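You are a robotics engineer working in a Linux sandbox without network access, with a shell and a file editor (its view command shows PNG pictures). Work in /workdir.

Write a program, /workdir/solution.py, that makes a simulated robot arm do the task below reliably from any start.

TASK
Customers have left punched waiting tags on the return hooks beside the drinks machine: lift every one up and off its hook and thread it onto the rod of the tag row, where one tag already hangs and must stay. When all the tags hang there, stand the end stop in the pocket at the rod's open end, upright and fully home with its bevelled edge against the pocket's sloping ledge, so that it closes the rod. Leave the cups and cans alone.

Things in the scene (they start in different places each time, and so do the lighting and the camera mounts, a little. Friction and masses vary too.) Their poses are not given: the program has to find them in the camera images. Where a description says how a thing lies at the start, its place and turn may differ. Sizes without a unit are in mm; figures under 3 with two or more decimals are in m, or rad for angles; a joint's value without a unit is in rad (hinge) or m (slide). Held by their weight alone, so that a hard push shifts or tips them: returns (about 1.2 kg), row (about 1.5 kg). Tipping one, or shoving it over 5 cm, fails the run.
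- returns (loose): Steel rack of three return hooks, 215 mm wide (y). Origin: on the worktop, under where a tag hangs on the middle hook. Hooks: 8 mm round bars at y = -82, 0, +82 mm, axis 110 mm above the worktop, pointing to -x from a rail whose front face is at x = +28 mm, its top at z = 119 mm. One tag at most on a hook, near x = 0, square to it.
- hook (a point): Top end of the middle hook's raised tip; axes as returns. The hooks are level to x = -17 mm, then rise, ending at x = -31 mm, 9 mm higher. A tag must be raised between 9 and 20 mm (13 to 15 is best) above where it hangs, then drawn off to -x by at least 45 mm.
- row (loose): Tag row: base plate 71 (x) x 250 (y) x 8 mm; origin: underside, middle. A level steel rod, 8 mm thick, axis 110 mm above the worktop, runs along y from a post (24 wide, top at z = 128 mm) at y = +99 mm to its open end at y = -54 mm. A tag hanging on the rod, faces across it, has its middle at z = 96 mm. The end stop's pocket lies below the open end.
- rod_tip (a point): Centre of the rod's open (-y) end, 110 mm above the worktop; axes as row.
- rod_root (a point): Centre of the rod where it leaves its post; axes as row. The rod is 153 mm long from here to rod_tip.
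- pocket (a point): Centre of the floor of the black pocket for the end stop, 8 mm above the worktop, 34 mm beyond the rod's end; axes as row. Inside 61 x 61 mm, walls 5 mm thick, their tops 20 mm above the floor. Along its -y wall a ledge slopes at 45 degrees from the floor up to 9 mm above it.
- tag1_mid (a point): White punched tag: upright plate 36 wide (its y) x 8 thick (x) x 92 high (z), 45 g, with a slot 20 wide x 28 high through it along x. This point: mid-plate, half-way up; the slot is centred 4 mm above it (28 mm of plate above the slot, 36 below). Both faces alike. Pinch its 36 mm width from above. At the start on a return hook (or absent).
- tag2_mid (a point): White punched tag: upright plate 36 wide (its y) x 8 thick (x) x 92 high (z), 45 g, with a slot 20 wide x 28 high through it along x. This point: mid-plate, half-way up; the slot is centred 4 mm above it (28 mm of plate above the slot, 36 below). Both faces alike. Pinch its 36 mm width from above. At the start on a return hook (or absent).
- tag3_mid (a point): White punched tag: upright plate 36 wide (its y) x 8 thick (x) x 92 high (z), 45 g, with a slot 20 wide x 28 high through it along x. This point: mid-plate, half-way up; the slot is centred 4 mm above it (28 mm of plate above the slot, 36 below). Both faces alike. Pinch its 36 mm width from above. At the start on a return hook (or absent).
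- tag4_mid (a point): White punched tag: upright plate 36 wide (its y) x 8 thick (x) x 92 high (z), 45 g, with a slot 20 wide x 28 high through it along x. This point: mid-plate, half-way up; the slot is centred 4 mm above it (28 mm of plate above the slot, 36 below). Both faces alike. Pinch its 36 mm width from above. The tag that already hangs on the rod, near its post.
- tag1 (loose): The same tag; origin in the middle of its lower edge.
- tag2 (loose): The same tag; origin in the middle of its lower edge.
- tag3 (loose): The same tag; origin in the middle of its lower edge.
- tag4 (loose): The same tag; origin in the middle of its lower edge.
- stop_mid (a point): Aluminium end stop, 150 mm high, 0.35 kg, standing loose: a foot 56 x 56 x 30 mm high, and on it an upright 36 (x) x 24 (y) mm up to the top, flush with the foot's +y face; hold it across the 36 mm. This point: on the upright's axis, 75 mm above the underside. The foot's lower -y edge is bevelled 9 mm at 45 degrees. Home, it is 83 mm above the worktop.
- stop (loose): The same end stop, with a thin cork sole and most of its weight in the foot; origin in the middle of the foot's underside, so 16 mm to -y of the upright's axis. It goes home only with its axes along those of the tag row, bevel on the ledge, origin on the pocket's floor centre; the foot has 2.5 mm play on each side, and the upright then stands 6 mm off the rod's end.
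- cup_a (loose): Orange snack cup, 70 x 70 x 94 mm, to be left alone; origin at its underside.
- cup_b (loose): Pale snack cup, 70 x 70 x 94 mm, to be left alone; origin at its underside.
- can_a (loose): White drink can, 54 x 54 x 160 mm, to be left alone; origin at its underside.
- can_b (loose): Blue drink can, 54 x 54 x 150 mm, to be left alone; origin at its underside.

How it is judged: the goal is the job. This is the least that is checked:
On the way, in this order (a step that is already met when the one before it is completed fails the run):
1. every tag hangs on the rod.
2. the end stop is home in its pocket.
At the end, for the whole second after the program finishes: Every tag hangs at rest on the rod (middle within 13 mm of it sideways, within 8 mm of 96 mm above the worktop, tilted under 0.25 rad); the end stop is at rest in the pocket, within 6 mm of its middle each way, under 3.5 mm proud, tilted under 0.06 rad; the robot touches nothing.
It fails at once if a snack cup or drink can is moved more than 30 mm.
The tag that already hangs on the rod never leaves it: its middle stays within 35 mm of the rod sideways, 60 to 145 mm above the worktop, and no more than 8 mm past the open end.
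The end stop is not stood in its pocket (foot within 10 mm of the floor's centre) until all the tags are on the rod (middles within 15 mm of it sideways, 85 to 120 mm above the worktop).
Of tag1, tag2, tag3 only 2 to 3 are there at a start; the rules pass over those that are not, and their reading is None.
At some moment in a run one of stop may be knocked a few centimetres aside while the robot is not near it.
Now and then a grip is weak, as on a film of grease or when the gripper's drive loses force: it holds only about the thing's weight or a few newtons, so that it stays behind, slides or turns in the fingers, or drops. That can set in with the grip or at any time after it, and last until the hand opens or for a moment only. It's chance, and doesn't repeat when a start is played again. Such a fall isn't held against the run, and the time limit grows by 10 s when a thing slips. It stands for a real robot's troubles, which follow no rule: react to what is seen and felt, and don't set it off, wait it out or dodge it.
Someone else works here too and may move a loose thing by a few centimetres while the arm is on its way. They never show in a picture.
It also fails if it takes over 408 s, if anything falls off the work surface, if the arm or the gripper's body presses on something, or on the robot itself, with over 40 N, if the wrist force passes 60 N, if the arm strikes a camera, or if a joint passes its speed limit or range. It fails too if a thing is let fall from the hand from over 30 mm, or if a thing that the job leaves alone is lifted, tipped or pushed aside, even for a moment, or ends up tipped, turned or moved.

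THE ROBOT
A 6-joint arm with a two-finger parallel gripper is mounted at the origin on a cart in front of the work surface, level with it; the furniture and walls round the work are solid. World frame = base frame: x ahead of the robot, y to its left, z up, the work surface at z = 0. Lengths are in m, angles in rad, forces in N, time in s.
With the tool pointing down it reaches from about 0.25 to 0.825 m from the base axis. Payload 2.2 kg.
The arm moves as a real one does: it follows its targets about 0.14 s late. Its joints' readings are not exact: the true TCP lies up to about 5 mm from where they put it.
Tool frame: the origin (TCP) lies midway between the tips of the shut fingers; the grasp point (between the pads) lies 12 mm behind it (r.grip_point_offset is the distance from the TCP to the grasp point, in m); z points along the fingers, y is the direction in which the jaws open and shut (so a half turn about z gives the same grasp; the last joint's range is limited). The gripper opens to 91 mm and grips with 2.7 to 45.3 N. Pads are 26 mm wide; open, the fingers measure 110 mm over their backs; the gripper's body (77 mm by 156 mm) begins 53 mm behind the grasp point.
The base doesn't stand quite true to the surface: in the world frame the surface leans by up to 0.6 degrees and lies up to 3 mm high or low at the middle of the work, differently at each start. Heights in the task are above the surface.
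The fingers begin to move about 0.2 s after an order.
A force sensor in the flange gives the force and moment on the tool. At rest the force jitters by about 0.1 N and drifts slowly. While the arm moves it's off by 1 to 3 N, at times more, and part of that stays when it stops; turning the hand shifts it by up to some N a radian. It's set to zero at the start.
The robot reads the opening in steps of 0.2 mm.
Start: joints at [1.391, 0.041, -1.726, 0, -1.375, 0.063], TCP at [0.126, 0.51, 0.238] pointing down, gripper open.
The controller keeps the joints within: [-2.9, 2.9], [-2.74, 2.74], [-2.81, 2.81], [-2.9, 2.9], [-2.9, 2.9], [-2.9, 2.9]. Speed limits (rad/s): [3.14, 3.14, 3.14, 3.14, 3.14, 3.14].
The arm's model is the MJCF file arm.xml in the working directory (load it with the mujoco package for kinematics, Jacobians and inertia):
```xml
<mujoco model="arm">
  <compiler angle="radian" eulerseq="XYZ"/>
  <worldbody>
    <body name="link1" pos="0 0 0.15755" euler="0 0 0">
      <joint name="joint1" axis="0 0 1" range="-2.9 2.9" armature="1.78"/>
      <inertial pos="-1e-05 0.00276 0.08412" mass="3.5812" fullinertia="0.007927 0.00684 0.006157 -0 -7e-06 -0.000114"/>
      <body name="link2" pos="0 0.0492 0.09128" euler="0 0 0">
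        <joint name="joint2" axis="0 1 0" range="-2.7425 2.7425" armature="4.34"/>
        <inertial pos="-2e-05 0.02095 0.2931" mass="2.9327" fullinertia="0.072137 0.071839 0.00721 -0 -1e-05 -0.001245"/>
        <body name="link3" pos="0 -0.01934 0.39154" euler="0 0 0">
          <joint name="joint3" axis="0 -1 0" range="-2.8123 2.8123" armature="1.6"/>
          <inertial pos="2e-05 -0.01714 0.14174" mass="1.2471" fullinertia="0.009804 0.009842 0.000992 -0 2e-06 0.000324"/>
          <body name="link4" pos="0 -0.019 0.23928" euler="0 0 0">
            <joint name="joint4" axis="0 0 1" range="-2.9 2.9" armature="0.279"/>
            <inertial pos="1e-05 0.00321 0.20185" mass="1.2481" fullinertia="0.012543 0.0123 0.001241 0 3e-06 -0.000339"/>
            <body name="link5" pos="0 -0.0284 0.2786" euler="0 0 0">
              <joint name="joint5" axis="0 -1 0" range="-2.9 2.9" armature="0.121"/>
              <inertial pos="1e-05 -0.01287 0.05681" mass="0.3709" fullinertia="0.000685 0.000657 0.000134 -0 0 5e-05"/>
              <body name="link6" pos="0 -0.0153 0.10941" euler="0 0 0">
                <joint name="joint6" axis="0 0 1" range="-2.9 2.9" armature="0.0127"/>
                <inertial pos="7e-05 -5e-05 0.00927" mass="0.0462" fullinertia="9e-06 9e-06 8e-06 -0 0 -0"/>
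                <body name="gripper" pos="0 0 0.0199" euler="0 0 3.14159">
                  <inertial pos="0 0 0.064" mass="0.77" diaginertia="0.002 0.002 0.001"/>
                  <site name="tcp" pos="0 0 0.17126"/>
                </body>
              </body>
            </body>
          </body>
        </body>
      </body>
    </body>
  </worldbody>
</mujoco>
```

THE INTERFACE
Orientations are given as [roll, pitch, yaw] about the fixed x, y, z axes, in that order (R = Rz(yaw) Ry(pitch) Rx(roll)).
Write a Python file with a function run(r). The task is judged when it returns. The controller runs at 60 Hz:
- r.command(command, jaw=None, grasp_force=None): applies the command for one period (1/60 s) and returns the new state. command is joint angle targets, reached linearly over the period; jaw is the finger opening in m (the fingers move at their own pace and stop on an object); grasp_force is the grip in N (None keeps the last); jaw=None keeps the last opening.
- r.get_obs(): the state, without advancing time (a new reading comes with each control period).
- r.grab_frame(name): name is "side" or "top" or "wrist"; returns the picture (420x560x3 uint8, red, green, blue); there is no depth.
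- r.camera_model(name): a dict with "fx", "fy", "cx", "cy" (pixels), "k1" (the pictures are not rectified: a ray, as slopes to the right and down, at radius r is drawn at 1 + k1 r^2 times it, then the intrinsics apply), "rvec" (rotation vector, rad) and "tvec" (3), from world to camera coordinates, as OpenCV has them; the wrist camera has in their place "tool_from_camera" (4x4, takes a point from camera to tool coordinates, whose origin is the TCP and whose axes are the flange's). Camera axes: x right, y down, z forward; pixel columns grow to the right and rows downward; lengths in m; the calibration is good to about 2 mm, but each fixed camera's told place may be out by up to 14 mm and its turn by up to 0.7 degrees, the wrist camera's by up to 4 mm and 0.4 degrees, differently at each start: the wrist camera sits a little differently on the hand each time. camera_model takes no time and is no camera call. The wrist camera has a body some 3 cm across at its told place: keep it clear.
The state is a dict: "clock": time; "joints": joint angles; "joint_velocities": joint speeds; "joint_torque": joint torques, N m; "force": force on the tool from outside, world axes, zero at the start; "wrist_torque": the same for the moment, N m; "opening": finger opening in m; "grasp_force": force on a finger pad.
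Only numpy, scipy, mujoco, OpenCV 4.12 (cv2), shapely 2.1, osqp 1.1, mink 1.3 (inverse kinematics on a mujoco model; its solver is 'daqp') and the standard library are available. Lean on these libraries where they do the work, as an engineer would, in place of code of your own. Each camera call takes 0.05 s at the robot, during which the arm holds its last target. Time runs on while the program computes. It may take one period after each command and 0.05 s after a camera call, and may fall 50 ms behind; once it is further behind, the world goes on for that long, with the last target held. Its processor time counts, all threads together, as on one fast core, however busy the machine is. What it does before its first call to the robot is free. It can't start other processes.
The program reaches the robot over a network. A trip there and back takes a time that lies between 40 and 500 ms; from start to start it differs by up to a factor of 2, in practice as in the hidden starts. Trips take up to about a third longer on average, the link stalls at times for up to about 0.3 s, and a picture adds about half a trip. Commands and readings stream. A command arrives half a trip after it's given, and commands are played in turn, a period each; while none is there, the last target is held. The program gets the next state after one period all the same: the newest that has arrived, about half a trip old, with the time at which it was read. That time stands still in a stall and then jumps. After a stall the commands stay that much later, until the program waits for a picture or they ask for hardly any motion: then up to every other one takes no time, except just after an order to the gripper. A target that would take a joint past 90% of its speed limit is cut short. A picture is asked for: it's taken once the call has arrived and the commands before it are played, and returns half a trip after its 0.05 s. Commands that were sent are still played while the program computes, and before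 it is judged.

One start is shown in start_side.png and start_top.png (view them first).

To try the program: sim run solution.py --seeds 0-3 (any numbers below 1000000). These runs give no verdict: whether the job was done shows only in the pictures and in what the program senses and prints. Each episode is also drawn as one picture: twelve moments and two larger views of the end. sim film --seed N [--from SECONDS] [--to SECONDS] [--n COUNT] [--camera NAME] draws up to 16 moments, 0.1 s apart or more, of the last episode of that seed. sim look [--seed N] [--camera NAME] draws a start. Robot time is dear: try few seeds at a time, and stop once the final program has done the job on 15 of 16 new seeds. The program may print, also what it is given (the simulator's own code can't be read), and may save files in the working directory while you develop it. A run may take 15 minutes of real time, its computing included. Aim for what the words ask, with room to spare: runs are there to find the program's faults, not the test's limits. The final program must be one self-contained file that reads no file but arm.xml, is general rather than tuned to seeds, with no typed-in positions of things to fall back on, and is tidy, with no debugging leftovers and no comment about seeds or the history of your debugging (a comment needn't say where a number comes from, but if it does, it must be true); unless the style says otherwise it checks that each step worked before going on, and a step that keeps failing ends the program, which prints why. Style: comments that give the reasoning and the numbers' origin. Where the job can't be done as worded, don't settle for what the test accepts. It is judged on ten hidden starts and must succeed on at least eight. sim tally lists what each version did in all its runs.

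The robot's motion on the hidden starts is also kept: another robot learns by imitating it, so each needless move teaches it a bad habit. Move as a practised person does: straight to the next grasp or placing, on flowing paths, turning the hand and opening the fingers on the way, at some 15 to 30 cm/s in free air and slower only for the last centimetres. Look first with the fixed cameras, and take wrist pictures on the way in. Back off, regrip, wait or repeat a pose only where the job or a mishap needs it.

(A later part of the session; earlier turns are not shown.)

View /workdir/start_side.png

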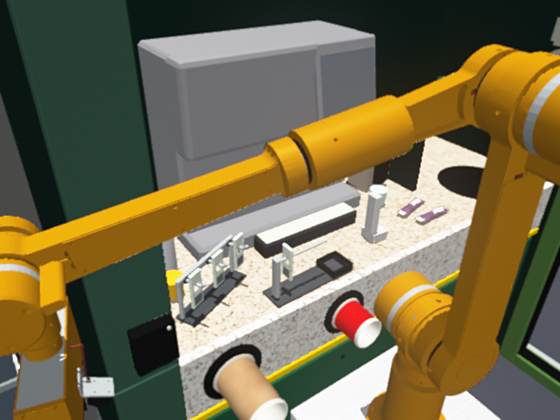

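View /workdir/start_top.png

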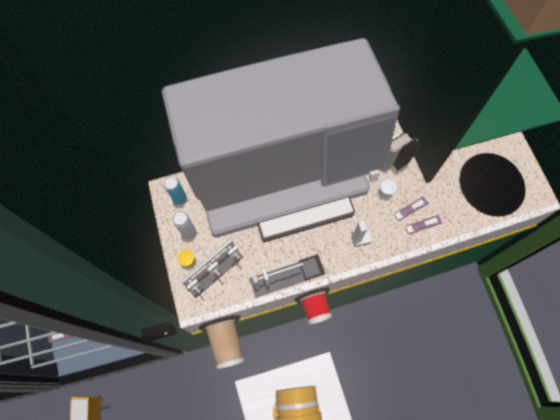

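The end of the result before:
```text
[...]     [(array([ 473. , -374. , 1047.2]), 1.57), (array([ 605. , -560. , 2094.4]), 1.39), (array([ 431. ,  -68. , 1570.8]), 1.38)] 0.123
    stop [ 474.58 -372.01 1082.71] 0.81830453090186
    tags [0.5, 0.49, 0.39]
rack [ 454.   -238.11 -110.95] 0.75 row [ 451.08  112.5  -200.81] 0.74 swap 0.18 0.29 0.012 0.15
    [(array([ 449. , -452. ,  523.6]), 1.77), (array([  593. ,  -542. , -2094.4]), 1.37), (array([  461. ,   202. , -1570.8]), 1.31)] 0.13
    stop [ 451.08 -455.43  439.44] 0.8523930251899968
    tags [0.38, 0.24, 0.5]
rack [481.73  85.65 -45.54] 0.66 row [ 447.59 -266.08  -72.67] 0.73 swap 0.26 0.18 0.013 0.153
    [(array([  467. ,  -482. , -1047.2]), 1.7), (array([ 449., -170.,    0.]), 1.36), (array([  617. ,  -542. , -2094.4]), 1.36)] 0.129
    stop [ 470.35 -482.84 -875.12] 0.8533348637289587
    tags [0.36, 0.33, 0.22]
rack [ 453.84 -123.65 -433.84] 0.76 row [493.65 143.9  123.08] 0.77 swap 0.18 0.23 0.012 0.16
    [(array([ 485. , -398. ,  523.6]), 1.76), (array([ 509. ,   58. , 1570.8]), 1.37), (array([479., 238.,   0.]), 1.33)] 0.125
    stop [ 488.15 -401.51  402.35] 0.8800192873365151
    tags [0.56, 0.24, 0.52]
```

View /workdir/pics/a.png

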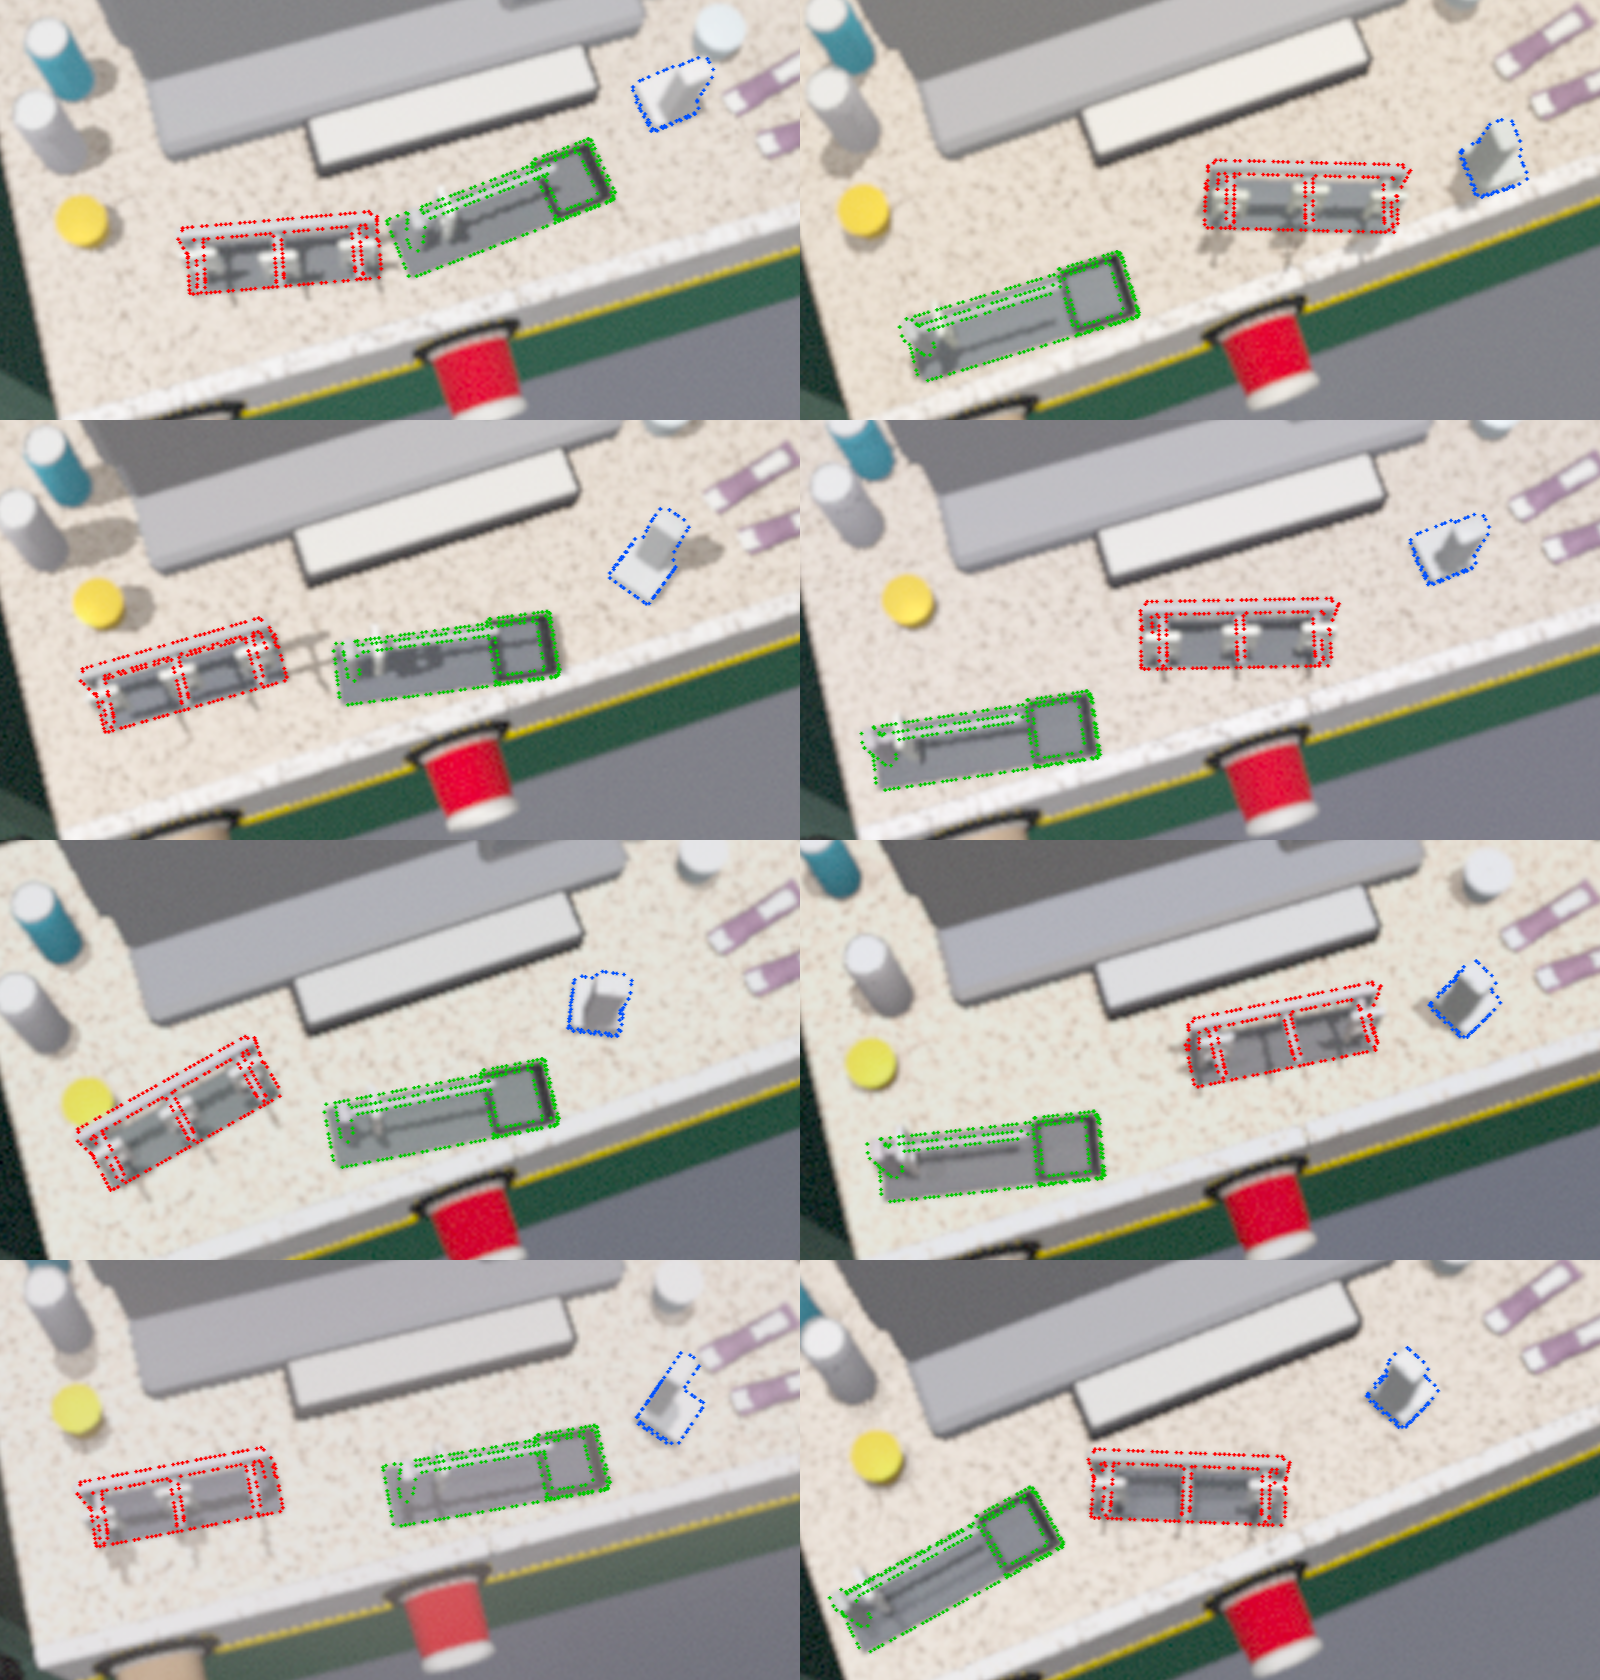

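```bash
cd /workdir/dev; cat >> p_find.py <<'E'


def find_stop(top, side, fixtures):
    """The stop's pose: the top picture gives place and turn, the side one tells it from a cup."""
    yaws = np.arange(12) * np.pi / 6
    scores, xs, ys = scan_worktop(top, STOP, yaws, 0.006, 30)
    # The two cameras' errors may add up to some 30 mm, or five steps either way.
    scores += maximum_filter(scan_worktop(side, STOP, yaws, 0.006, 30)[0], (1, 11, 11))
    spots = grid(xs, ys, [0])
    for T in fixtures:
        taken = (np.abs(apply(inv(T), spots))[:, :2] < (0.05, 0.13)).all(1)
        scores[:, taken.reshape(len(xs), -1)] = 0
    rough = best_places(scores, yaws, xs, ys, 1)[0]
    return settle(top, Thing(STOP, rough), (0.01, 0.01, 1e-4, 1e-4, 1e-4, 0.3), reach=3)


def find_standing(view, thing, others, span, turn, turn_step):
    """A standing thing in a wrist picture, within span and turn of where it was thought to be."""
    moves = grid(either_side(span, 0.004), either_side(span, 0.004), [0])
    rough = []
    for angle in either_side(turn, turn_step):
        T = thing.pose @ about_z(angle)
        scores = view.scan(Thing(thing.shape, T), moves, 3, others)
        rough.append((scores.max(), pose(moves[scores.argmax()]) @ T))
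    rough.sort(key=lambda entry: -entry[0])
    return max((settle(view, Thing(thing.shape, T), STANDING, others, reach=9)
                for _, T in rough[:3]), key=lambda fit: fit.support)


def find_hanging(view, guess, others, span):
    """A tag that hangs within span, along its bar, of the guess."""
    moves = grid(either_side(span, 0.002), either_side(0.006, 0.002), [0]) @ guess[:3, :3].T
    rough = pose(moves[view.scan(Thing(TAG, guess), moves, 2, others).argmax()]) @ guess
    return settle(view, Thing(TAG, rough), (0.005, 0.004, 0.001, 0.015, 0.015, 0.04), others)


def find_held(view, tool, thing, others):
    """The thing in the fingers, which may have slid between the pads or turned about their axis."""
    pivot = tool @ shift(z=-0.02)  # the middle of the pads

    def fit(T):
        T = view.refine([Thing(thing.shape, T)], pivot, (0.004, 0.001, 0.004, 0.005, 0.04, 0.02),
                        others) @ T
        return Fit(T, view.support(Thing(thing.shape, T), others)[0])

    best = fit(thing.pose)
    if best.support < 0.7:
        moves = grid(either_side(0.012, 0.002), [0], np.arange(-0.016, 0.04, 0.002)) @ tool[:3, :3].T
        rough = []
        for angle in either_side(0.7, 0.07):
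            T = pivot @ about_y(angle) @ inv(pivot) @ thing.pose
            scores = view.scan(Thing(thing.shape, T), moves, 3, others)
            rough.append((scores.max(), pose(moves[scores.argmax()]) @ T))
        rough.sort(key=lambda entry: -entry[0])
        best = max([best, *(fit(T) for _, T in rough[:4])], key=lambda f: f.support)
    return best


E
cat > p_arm.py <<'E'
# ---------------------------------------------------------------------------------------------
# Moving the arm
# ---------------------------------------------------------------------------------------------

RATE = 60
DOWN = about_x(np.pi)  # tool pointing down, its x axis (the camera's side) along the world's
FAST, BRISK, SLOW = 0.27, 0.15, 0.06  # m/s: in free air, between things, the last centimetres
TURN_RATE = 1.5  # rad/s, half the joints' limit: the base's turn may add to the hand's
JOINT_MARGIN = 0.03

# A point on a path, the speed at which it is approached, and the seconds over which the corner
# there is rounded. The path passes a corner at about 0.1 * blend * (change of velocity).
Via = namedtuple("Via", "pose speed blend", defaults=(FAST, 0.5))


class Bump(Exception):
    """The hand met something on a path that should have been free."""


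class Dropped(Exception):
    """What the fingers held is no longer between them."""


def to_coordinates(T):
    """Position, yaw and lean of a tool pose.

    The last joint cannot pass a half turn, so the yaw is counted from the arm's own bearing.
    """
    axis = np.cross((0, 0, -1), T[:3, 2])
    lean = unit(axis) * np.arccos(np.clip(-T[2, 2], -1, 1))
    bearing = np.arctan2(T[1, 3], T[0, 3])
    yaw = bearing + yaw_of(about_z(-bearing) @ pose(turn=-lean) @ T)
    return np.array([*T[:3, 3], yaw, *lean[:2]])


def to_pose(c):
    return pose(c[:3], (c[4], c[5], 0)) @ about_z(c[3]) @ DOWN


def blended_path(start, vias):
    """Tool poses, one a period: straight legs whose changes of velocity are all eased."""
    points = np.array([to_coordinates(T) for T in (start, *(via.pose for via in vias))])
    legs = np.diff(points, axis=0)
    durations = np.max([np.linalg.norm(legs[:, :3], axis=1) / [via.speed for via in vias],
                        np.linalg.norm(legs[:, 3:] * (1, 2, 2), axis=1) / TURN_RATE,
                        np.full(len(legs), 0.02)], axis=0)
    changes = np.diff(legs / durations[:, None], axis=0, prepend=0, append=0)
    # Starting and stopping take longer the faster the leg: about 1 m/s^2 at the peak.
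    first, last = (np.clip(np.linalg.norm(changes[i] * (1, 1, 1, 0.15, 0.2, 0.2)) / 0.6, 0.2, 0.5)
                   for i in (0, -1))
    blends = np.array([first, *(via.blend for via in vias[:-1]), last])
    corners = np.r_[0, np.cumsum(durations)]
    times = np.arange((corners - blends / 2).min(), (corners + blends / 2).max() + 1 / RATE, 1 / RATE)
    u = (times[1:, None] - corners) / blends + 0.5
    eased = np.clip(u, 0, 1)
    ramps = blends * (eased ** 3 - eased ** 4 / 2 + np.maximum(u - 1, 0))
    return [to_pose(c) for c in points[0] + ramps @ changes]


class Arm:
    def __init__(self, r):
        self.model = mujoco.MjModel.from_xml_path("arm.xml")
        self.data = mujoco.MjData(self.model)
        self.r = r
        self.state = r.get_obs()
        self.target = np.array(self.state["joints"])
        self.held = None  # the thing in the fingers, its pose in tool axes
        self.trail = deque([self.target], maxlen=3 * RATE)

    def forward(self, q):
        self.data.qpos[:] = q
        mujoco.mj_kinematics(self.model, self.data)
        T = np.eye(4)
        T[:3, :3], T[:3, 3] = self.data.site_xmat[0].reshape(3, 3), self.data.site_xpos[0]
        return T

    @property
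    def tool(self):
        """Where the tool was last sent."""
        return self.forward(self.target)

    def solve(self, poses):
        """Joint targets along a path, by Newton steps from each target to the next."""
        q, targets, J = self.target, [], np.zeros((6, 6))
        for T in poses:
            for _ in range(2):
                now = self.forward(q)
                mujoco.mj_comPos(self.model, self.data)
                mujoco.mj_jacSite(self.model, self.data, J[:3], J[3:], 0)
                turn = cv2.Rodrigues(T[:3, :3] @ now[:3, :3].T)[0].ravel()
                q = q + np.linalg.solve(J, np.concatenate([T[:3, 3] - now[:3, 3], turn]))
            targets.append(q)
        targets = np.array([self.target, *targets])
        if (np.abs(targets) > self.model.jnt_range[:, 1] - JOINT_MARGIN).any():
            raise Failure("the path leaves a joint's range")
        if np.abs(np.diff(targets, axis=0)).max() * RATE > 2.7:
            raise Failure("the path needs more than the joints' speed")
        return targets[1:]

    def step(self, q, jaw=None, force=None):
        self.state = self.r.command(q, jaw=jaw, grasp_force=force)
        self.target = q
        self.trail.append(q)

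    def move(self, *vias, jaw=None, grip=None, guard=None):
        """Follow a path. The fingers go to jaw on the way, or shut with grip N as it ends.

        With guard, a change of force of that many N raises Bump. Losing what is held raises Dropped.
        """
        targets = self.solve(blended_path(self.tool, vias))
        rest, forces, clock = np.array(self.state["force"]), deque(maxlen=7), self.state["clock"]
        for i, q in enumerate(targets):
            # The fingers start 0.2 s after an order, so the order goes out before the path ends.
            if grip and i == max(0, len(targets) - 8):
                self.step(q, 0.0, grip)
            else:
                self.step(q, jaw if i == 0 else None)
            if self.state["clock"] > clock:
                clock = self.state["clock"]
                forces.append(self.state["force"] - rest)
            # A median, because a stall of the link jerks the arm and rings the sensor briefly.
            if guard and len(forces) == 7 and np.linalg.norm(np.median(forces, axis=0)) > guard:
                self.back_off()
                raise Bump()
            if self.held and self.state["opening"] < 0.025:
                self.brake(targets[i:])
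                self.held = None
                raise Dropped()

    def brake(self, targets):
        """Slow to a halt along the rest of a path."""
        index = np.arange(len(targets))
        for at in np.cumsum(np.linspace(1, 0, 15)):
            self.step(np.array([np.interp(at, index, column) for column in targets.T]))

    def back_off(self):
        """Retrace the path to 10 mm short of where the arm was when the force was read."""
        touched = self.forward(self.state["joints"])[:3, 3]
        trail = list(self.trail)[::-1]
        gaps = np.array([np.linalg.norm(self.forward(q)[:3, 3] - touched) for q in trail])
        gaps[:gaps.argmin()] = 0
        clear = np.flatnonzero(gaps > 0.01)
        self.move(Via(self.forward(trail[clear[0] if len(clear) else -1]), BRISK))

    def wait_for(self, condition, seconds):
        for _ in range(round(seconds * RATE)):
            if condition(self.state):
                return True
            self.step(self.target)
        return False

    def has_gripped(self, width):
        """Wait for the closing fingers and say whether they stopped on something that wide."""
        self.wait_for(lambda s: s["grasp_force"] > 2 or s["opening"] < width - 0.004, 1.5)
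        return abs(self.state["opening"] - width) < 0.004

    def release(self, jaw):
        self.held = None
        opening = self.state["opening"]
        self.step(self.target, jaw)
        if not self.wait_for(lambda s: s["opening"] > min(opening + 0.002, jaw - 0.002), 3):
            raise Failure("the fingers do not open")

    def picture(self):
        """A wrist picture with the tool's pose, once the arm has caught up with its target."""
        self.wait_for(lambda s: False, 0.1)
        picture = self.r.grab_frame("wrist")
        self.state = self.r.get_obs()
        return picture, self.forward(self.state["joints"])


E
cat > p_job.py <<'E'
# ---------------------------------------------------------------------------------------------
# The job
# ---------------------------------------------------------------------------------------------

WIDTH = 0.036
JAW = 0.058
TAG_GRIP = shift(z=-0.008) @ DOWN
ROD_PLACES = (0.018, -0.005, -0.028)
POCKET = shift(0, -0.088, 0.008)


def level(T):
    return pose(T[:3, 3], (0, 0, yaw_of(T)))


def raised(T, z):
    return shift(z=z - T[2, 3]) @ T


def on_rod(row, y, lift=0.0):
    return row @ shift(0, y, HANG_Z + lift) @ about_z(np.pi / 2)


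def on_hook(rack, hook):
    return rack @ shift(0, hook * MM, HANG_Z)


def show(T):
    return np.round(np.r_[T[:3, 3], cv2.Rodrigues(T[:3, :3])[0].ravel()] * 1000, 1)


class Job:
    def __init__(self, r):
        self.arm = Arm(r)
        self.r = r
        top, side = (fixed_view(r.grab_frame(name), r.camera_model(name)) for name in ("top", "side"))
        self.wrist = r.camera_model("wrist")
        self.mount = calibrate_wrist(r.grab_frame("wrist"), self.wrist, self.arm.state["opening"])
        rack, row = find_fixtures(top)
        self.rack, self.row = rack.pose, row.pose
        self.stop = find_stop(top, side, (self.rack, self.row)).pose
        moves = grid(either_side(0.009, 0.003), either_side(0.003, 0.003), [0])
        score = {h: top.scan(Thing(TAG, on_hook(self.rack, h)), moves, 1, [Thing(RACK, self.rack)]).max() for h in HOOKS}
        self.waiting = {h: h != min(score, key=score.get) for h in HOOKS}
        self.hung = []

    def log(self, *a):
        print("%.1f" % self.arm.state["clock"], *a)

    def look(self):
        picture, tool = self.arm.picture()
        return View(picture, self.wrist, tool @ self.mount, 345), tool, fingers(tool, self.arm.state["opening"])

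    def tags_on_rod(self):
        return [Thing(TAG, on_rod(self.row, y)) for y in (0.075, *self.hung)]

    def run(self):
        arm = self.arm
        lead = [Via(pose((0.26, 0.17, 0.22), (0, 0, 0.4)) @ DOWN, FAST, 1.0)]
        while any(self.waiting.values()):
            hook = [h for h in HOOKS if self.waiting[h]][0]
            arm.move(*lead, Via(raised(level(on_hook(self.rack, hook)) @ DOWN, 0.19)), jaw=JAW)
            view, tool, hand = self.look()
            fit = find_standing(view, Thing(RACK, level(self.rack)), hand + [Thing(TAG, on_hook(self.rack, h)) for h in HOOKS if self.waiting[h]], 0.06, 0.3, 0.075)
            self.log("rack", show(fit.pose), round(fit.support, 2))
            self.rack = fit.pose
            tags = {}
            for h in HOOKS:
                ot = hand + [Thing(RACK, self.rack)]
                f = find_hanging(view, on_hook(self.rack, h), ot, 0.014)
                n = view.support(Thing(TAG, f.pose), ot)[1]
                self.log("  hook", h, show(inv(on_hook(self.rack, h)) @ f.pose), round(f.support, 2), n)
                if n > 30:
                    self.waiting[h] = f.support > 0.55
                tags[h] = f.pose
            if not self.waiting[hook]:
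                lead = []
                continue
            tag = tags[hook]
            grasp = tag @ TAG_GRIP
            arm.move(Via(shift(z=0.05) @ grasp, BRISK, 0.3), Via(grasp, 0.11), grip=15, guard=7)
            if not arm.has_gripped(WIDTH):
                raise Failure("no grip %s" % arm.state)
            self.waiting[hook] = False
            arm.held = Thing(TAG, inv(TAG_GRIP))
            lifted = shift(z=0.014) @ grasp
            out = pose(self.rack[:3, 0] * (-0.052 - (inv(self.rack) @ tag)[0, 3])) @ lifted
            over = raised(level(on_rod(self.row, -0.078)) @ DOWN, 0.212)
            arm.move(Via(lifted, SLOW, 0.25), Via(out, 0.12, 0.25), Via(raised(out, 0.216), 0.2, 0.45), Via(over))
            view, tool, hand = self.look()
            held = find_held(view, tool, Thing(TAG, tool @ arm.held.pose), hand)
            self.log("held", show(inv(arm.held.pose) @ inv(tool) @ held.pose), round(held.support, 2), arm.state["grasp_force"], arm.state["opening"])
            arm.held = Thing(TAG, inv(tool) @ held.pose)
            fit = find_standing(view, Thing(ROW, level(self.row)), hand + [Thing(TAG, held.pose)] + self.tags_on_rod(), 0.06, 0.3, 0.075)
            self.log("row", show(fit.pose), round(fit.support, 2))
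            self.row = fit.pose
            y = ROD_PLACES[len(self.hung)]
            g = inv(arm.held.pose)
            arm.move(Via(on_rod(self.row, -0.078, 0.0105) @ g, 0.2, 0.35), Via(on_rod(self.row, y, 0.0105) @ g, 0.11, 0.25), Via(on_rod(self.row, y, 0.001) @ g, SLOW), guard=7)
            view, tool, hand = self.look()
            held = find_held(view, tool, Thing(TAG, tool @ arm.held.pose), hand + self.tags_on_rod() + [Thing(ROW, self.row)])
            fit = settle(view, Thing(ROW, self.row), [0.003] * 3 + [0.003, 0.003, 0.02], hand + self.tags_on_rod() + [Thing(TAG, held.pose)])
            self.log("threaded", show(inv(on_rod(fit.pose, y)) @ held.pose), round(held.support, 2), show(inv(self.row) @ fit.pose), round(fit.support, 2))
            arm.release(JAW)
            self.hung.append(y)
            lead = [Via(raised(arm.tool, 0.185), 0.2, 0.35)]

        grips = [shift(0, 0.016, 0.105) @ about_z(a) @ DOWN for a in (np.pi / 2, -np.pi / 2)]
        def cost(g):
            a, b, c = (to_coordinates(T) for T in (arm.tool, self.stop @ g, self.row @ POCKET @ g))
            return abs(a[3] - b[3]) + abs(b[3] - c[3]) + 100 * (abs(b[3] - np.arctan2(b[1], b[0])) > 2.55)
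        g = min(grips, key=cost)
        arm.move(Via(raised(arm.tool, 0.195), 0.2, 0.35), Via(raised(level(self.stop) @ g, 0.205)), jaw=0.066)
        view, tool, hand = self.look()
        fit = find_standing(view, Thing(STOP, level(self.stop)), hand, 0.08, 0.6, 0.15)
        self.log("stop", show(self.stop), show(fit.pose), round(fit.support, 2))
        self.stop = fit.pose
        grasp = self.stop @ g
        arm.move(Via(shift(z=0.06) @ grasp, BRISK, 0.3), Via(grasp, 0.11), grip=25, guard=7)
        if not arm.has_gripped(WIDTH):
            raise Failure("no grip %s" % arm.state)
        arm.held = Thing(STOP, inv(g))
        side = np.sign(FRONT_X + 0.12 - self.row[0, 3]) * 0.06 if g is grips[1] else 0
        over = level(self.row @ POCKET) @ shift(side, -0.03, 0.135) @ g
        arm.move(Via(raised(grasp, over[2, 3]), 0.2, 0.5), Via(over))
        for lift, back in ((0.03, -0.002), (0.0, 0), (None, 0)):
            view, tool, hand = self.look()
            held = find_held(view, tool, Thing(STOP, tool @ arm.held.pose), hand + (self.tags_on_rod() + [Thing(ROW, self.row)] if lift != 0.03 else []))
            self.log("held", show(inv(arm.held.pose) @ inv(tool) @ held.pose), round(held.support, 2), arm.state["grasp_force"], arm.state["opening"])
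            arm.held = Thing(STOP, inv(tool) @ held.pose)
            ot = hand + [Thing(STOP, held.pose)] + self.tags_on_rod()
            fit = find_standing(view, Thing(ROW, level(self.row)), ot, 0.06, 0.3, 0.075) if lift == 0.03 else settle(view, Thing(ROW, self.row), [0.003] * 3 + [0.003, 0.003, 0.02], ot)
            self.row = fit.pose
            self.log("row", show(fit.pose), round(fit.support, 2), "stop in pocket", show(inv(self.row @ POCKET) @ held.pose), np.round(arm.state["force"], 1))
            g = inv(arm.held.pose)
            if lift:
                arm.move(Via(self.row @ POCKET @ shift(0, -0.015, 0.09) @ g, 0.2, 0.4), Via(self.row @ POCKET @ shift(0, back, lift) @ g, BRISK), guard=7)
            elif lift is not None:
                arm.move(Via(self.row @ POCKET @ shift(z=0.023) @ g, 0.04, 0.2), Via(self.row @ POCKET @ g, 0.04), guard=8)
        arm.release(0.066)
        arm.move(Via(raised(arm.tool, 0.19), BRISK))
        self.log("done")


def run(r):
    try:
        Job(r).run()
    except Failure as why:
        print("Stopped:", why)
E
cat > build.sh <<'E'
#!/bin/bash
cd /workdir/dev; cat p_head.py p_shapes.py p_vision.py p_find.py p_arm.py p_job.py > ../solution.py
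(cat ../solution.py; cat <<'P'


_run = run
def run(r):
    import pickle, time, traceback
    class Rec:
        def __init__(s): s.log=[]; s.pics=[]; s.grip_point_offset=r.grip_point_offset
        def get_obs(s): return r.get_obs()
        def camera_model(s,n): return r.camera_model(n)
        def command(s,q,jaw=None,grasp_force=None):
            o=r.command(q,jaw=jaw,grasp_force=grasp_force); s.log.append((q,jaw,o)); return o
        def grab_frame(s,n):
            im=r.grab_frame(n); s.pics.append((n,im,r.camera_model(n),r.get_obs(),len(s.log))); return im
    rec=Rec(); fits=[]; sup=View.support; ini=View.__init__
    def init(v,*a,**k): ini(v,*a,**k); v.idx=[i for i,p in enumerate(rec.pics) if p[1] is a[0]][0]
    names={id(x):n for n,x in globals().items() if isinstance(x,Shape)}
    def support(v,t,others=()):
        x=sup(v,t,others); fits.append((v.idx,v.camera,names[id(t.shape)],t.pose,[(names[id(o.shape)],o.pose) for o in others],x)); return x
    View.__init__=init; View.support=support
    try: _run(rec)
    except Exception: print(traceback.format_exc())
    key='%.5f'%r.camera_model('side')['tvec'][0]; name='/workdir/data/r_%s_%d.pkl'%(key,time.time()%1e6)
    print('REC',name); pickle.dump((rec.log,rec.pics,fits),open(name,'wb'))
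P
) > rec.py
E
cat > go.sh <<'E'
#!/bin/bash
cd /workdir; dev/build.sh; sim run dev/rec.py --seeds $1 > data/last.txt; cat data/last.txt >> data/all.txt
awk '/^seed [0-9]+:/{s=$2; sub(":","",s)} /REC/{system("ln -sf " $2 " /workdir/data/run" s ".pkl")}' data/last.txt; grep -v REC data/last.txt
E
chmod +x go.sh; ./go.sh 0-1
```

```text
seed 0: stopped at 40.53 s: the arm or the gripper's body pressed on something with over 40 N (gripper body/arm wrist3 on coffee_machine_1_c3) (40.53 s, 0.62 s of it while the program computed)
  peaks (forces smoothed over 0.04 s; joint_speed as a share of its limit): {'wrist_N': 41.05, 'joint_speed': 0.63}
  printed:
    4.9 rack [ 469.8   11.2    6.9    7.9    0.5 -193.8] 0.74
    4.9   hook 82 [ 5.4 -0.2 -0.2  3.2 -1.4  0.7] 0.82 102
    4.9   hook 0 [-4.5  0.2 -0.1 -3.1 -1.2 -7.1] 0.84 100
    4.9   hook -82 [  0.9   0.   -0.2  -1.5  -2.1 -12.5] 0.77 109
    10.1 held [-3.  -0.1  0.8 -2.2 -2.8  1.1] 0.95 15.000187531113625 0.03576
    10.1 row [ 475.4 -252.8    3.6   -3.5   -4.5  107. ] 0.96
    12.5 threaded [-0.3  0.9  3.4 -3.8  2.5 14.2] 0.89 [  1.2  -0.   -0.4   0.    0.5 -11.9] 0.61
    15.6 rack [ 463.9   12.9    6.1    8.     5.9 -201.3] 0.78
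    15.6   hook 82 [  8.9   1.    0.1   5.7 -10.2 -21.3] 0.17 79
    15.6   hook 0 [-4.7 -0.1 -0.5  0.6 -0.  -1.9] 0.86 110
    15.6   hook -82 [  1.1   0.3  -0.2   2.5  -2.2 -13.3] 0.8 99
    20.6 held [  2.7  -0.1   1.1  -0.7 -10.6   1.5] 0.92 14.99956525862217 0.03576
    20.6 row [ 474.4 -251.5    3.6   -1.8   -3.4  110.3] 0.92
    22.9 threaded [-4.9  1.   4.2 -3.  -0.  15. ] 0.79 [  1.5   4.2  -1.5  -0.1   0.1 -15.3] 0.66
    26.3 rack [ 464.5   11.9    5.9    6.6    4.5 -202.8] 0.81
    26.3   hook 82 [ 15.1  -8.9  -0.1  -0.1  -5.9 -20.8] 0.17 62
    26.3   hook 0 [ 7.8  7.8 -0.  -5.   6.4 41.5] 0.18 93
    26.3   hook -82 [ 0.9 -0.1 -0.6  0.1 -3.3 -2.5] 0.83 102
    31.5 held [ 3.  -0.2  2.  -1.3 -2.9  4.2] 0.91 15.00003419816494 0.03576
    31.5 row [ 474.8 -250.3    3.5   -2.2   -3.2  109.5] 0.92
    33.5 threaded [-3.4  0.2  4.6 -1.4  5.2 16. ] 0.74 [  1.5   3.1  -0.8   0.4  -2.2 -15. ] 0.9
    36.5 stop [ 546.9 -469.4   -0.    -0.     0.  1681.1] [ 5.4240e+02 -4.7000e+02  3.0000e-01  7.0000e-01 -3.3000e+00  1.6758e+03] 0.71
seed 1: ran (37.2 s, 0.6 s of it while the program computed)
  peaks (forces smoothed over 0.04 s; joint_speed as a share of its limit): {'wrist_N': 7.79, 'joint_speed': 0.38}
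  printed:
    5.1 rack [ 431.1 -252.     6.4   -0.7   15.1 -383.2] 0.63
    5.1   hook 82 [-4.6  0.1 -0.2  2.6  3.6 -5.3] 0.75 77
    5.1   hook 0 [ 3.8 -0.1  0.   2.  -3.5  1.7] 0.59 81
    5.1   hook -82 [-0.7 -0.1  0.1 -1.  -2.6 -8.1] 0.6 96
    9.9 held [-3.7  0.  -1.7  1.  -6.   1.4] 0.77 15.00014953315258 0.03576
    9.9 row [436.   76.6   2.5  -1.1   0.8 -17.8] 0.81
    12.2 threaded [ 1.4 -1.   3.6 -2.3 -0.9 19.1] 0.87 [  1.   -0.2   0.1   1.3  -0.5 -15.2] 0.78
    15.4 rack [ 429.5 -252.5    7.     0.7   20.9 -390.2] 0.75
    15.4   hook 82 [13.7  3.2 -0.1 -2.2  4.2 -8.8] 0.15 71
    15.4   hook 0 [  3.6  -0.   -0.4   3.3 -12.9   4.3] 0.73 94
    15.4   hook -82 [-0.4  0.3 -0.  -0.9 -7.9 -2.4] 0.44 97
    20.2 held [-2.9  0.1 -2.7  1.2 -6.2 -0.6] 0.83 14.999992735683918 0.03576
    20.2 row [438.5  76.7   3.4  -0.7  -1.5 -23.8] 0.87
    22.3 threaded [ 1.8 -2.4  2.3 -3.7 12.3 11.4] 0.9 [-1.5 -1.4  0.3  1.   1.3 -9.5] 0.7
    26.1 stop [ 400.4 -456.7   -0.    -0.     0.   -45.6] [ 417.1 -485.2    0.5   -1.     2.     7.6] 0.82
    31.3 held [ 0.  14.2  1.9 90.   0.1  0.3] 0.81 25.00019073486328 0.03576
    31.3 row [ 4.344e+02  7.580e+01  1.200e+00 -1.000e-01  3.100e+00 -3.380e+01] 0.81 stop in pocket [  5.5 -16.2 140.5  88.   -5.5   9.9] [ 0.7  0.1 -3.2]
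    32.9 held [ 0.3  0.9 -0.   4.9 -2.6 -1.4] 0.8 24.999770522117615 0.03576
    32.9 row [ 4.366e+02  7.520e+01  1.300e+00 -2.000e-01  1.400e+00 -3.120e+01] 0.81 stop in pocket [-2.2 -0.6 30.2  5.1 -0.7 -4.2] [ 0.4  0.7 -2.7]
    34.3 held [-0.2  1.4  0.5 11.3  1.3  0.1] 0.94 24.999322593212128 0.03576
    34.3 row [436.6  75.2   2.4  -0.6   0.  -32. ] 0.82 stop in pocket [ 0.5  1.   0.9 10.6  1.6  1.2] [-1.8  0.6  6.5]
    35.6 done
seed 0 drawn, picture: /workdir/pics/film_11_0.png
seed 1 drawn, picture: /workdir/pics/film_11_1.png
2 run
```

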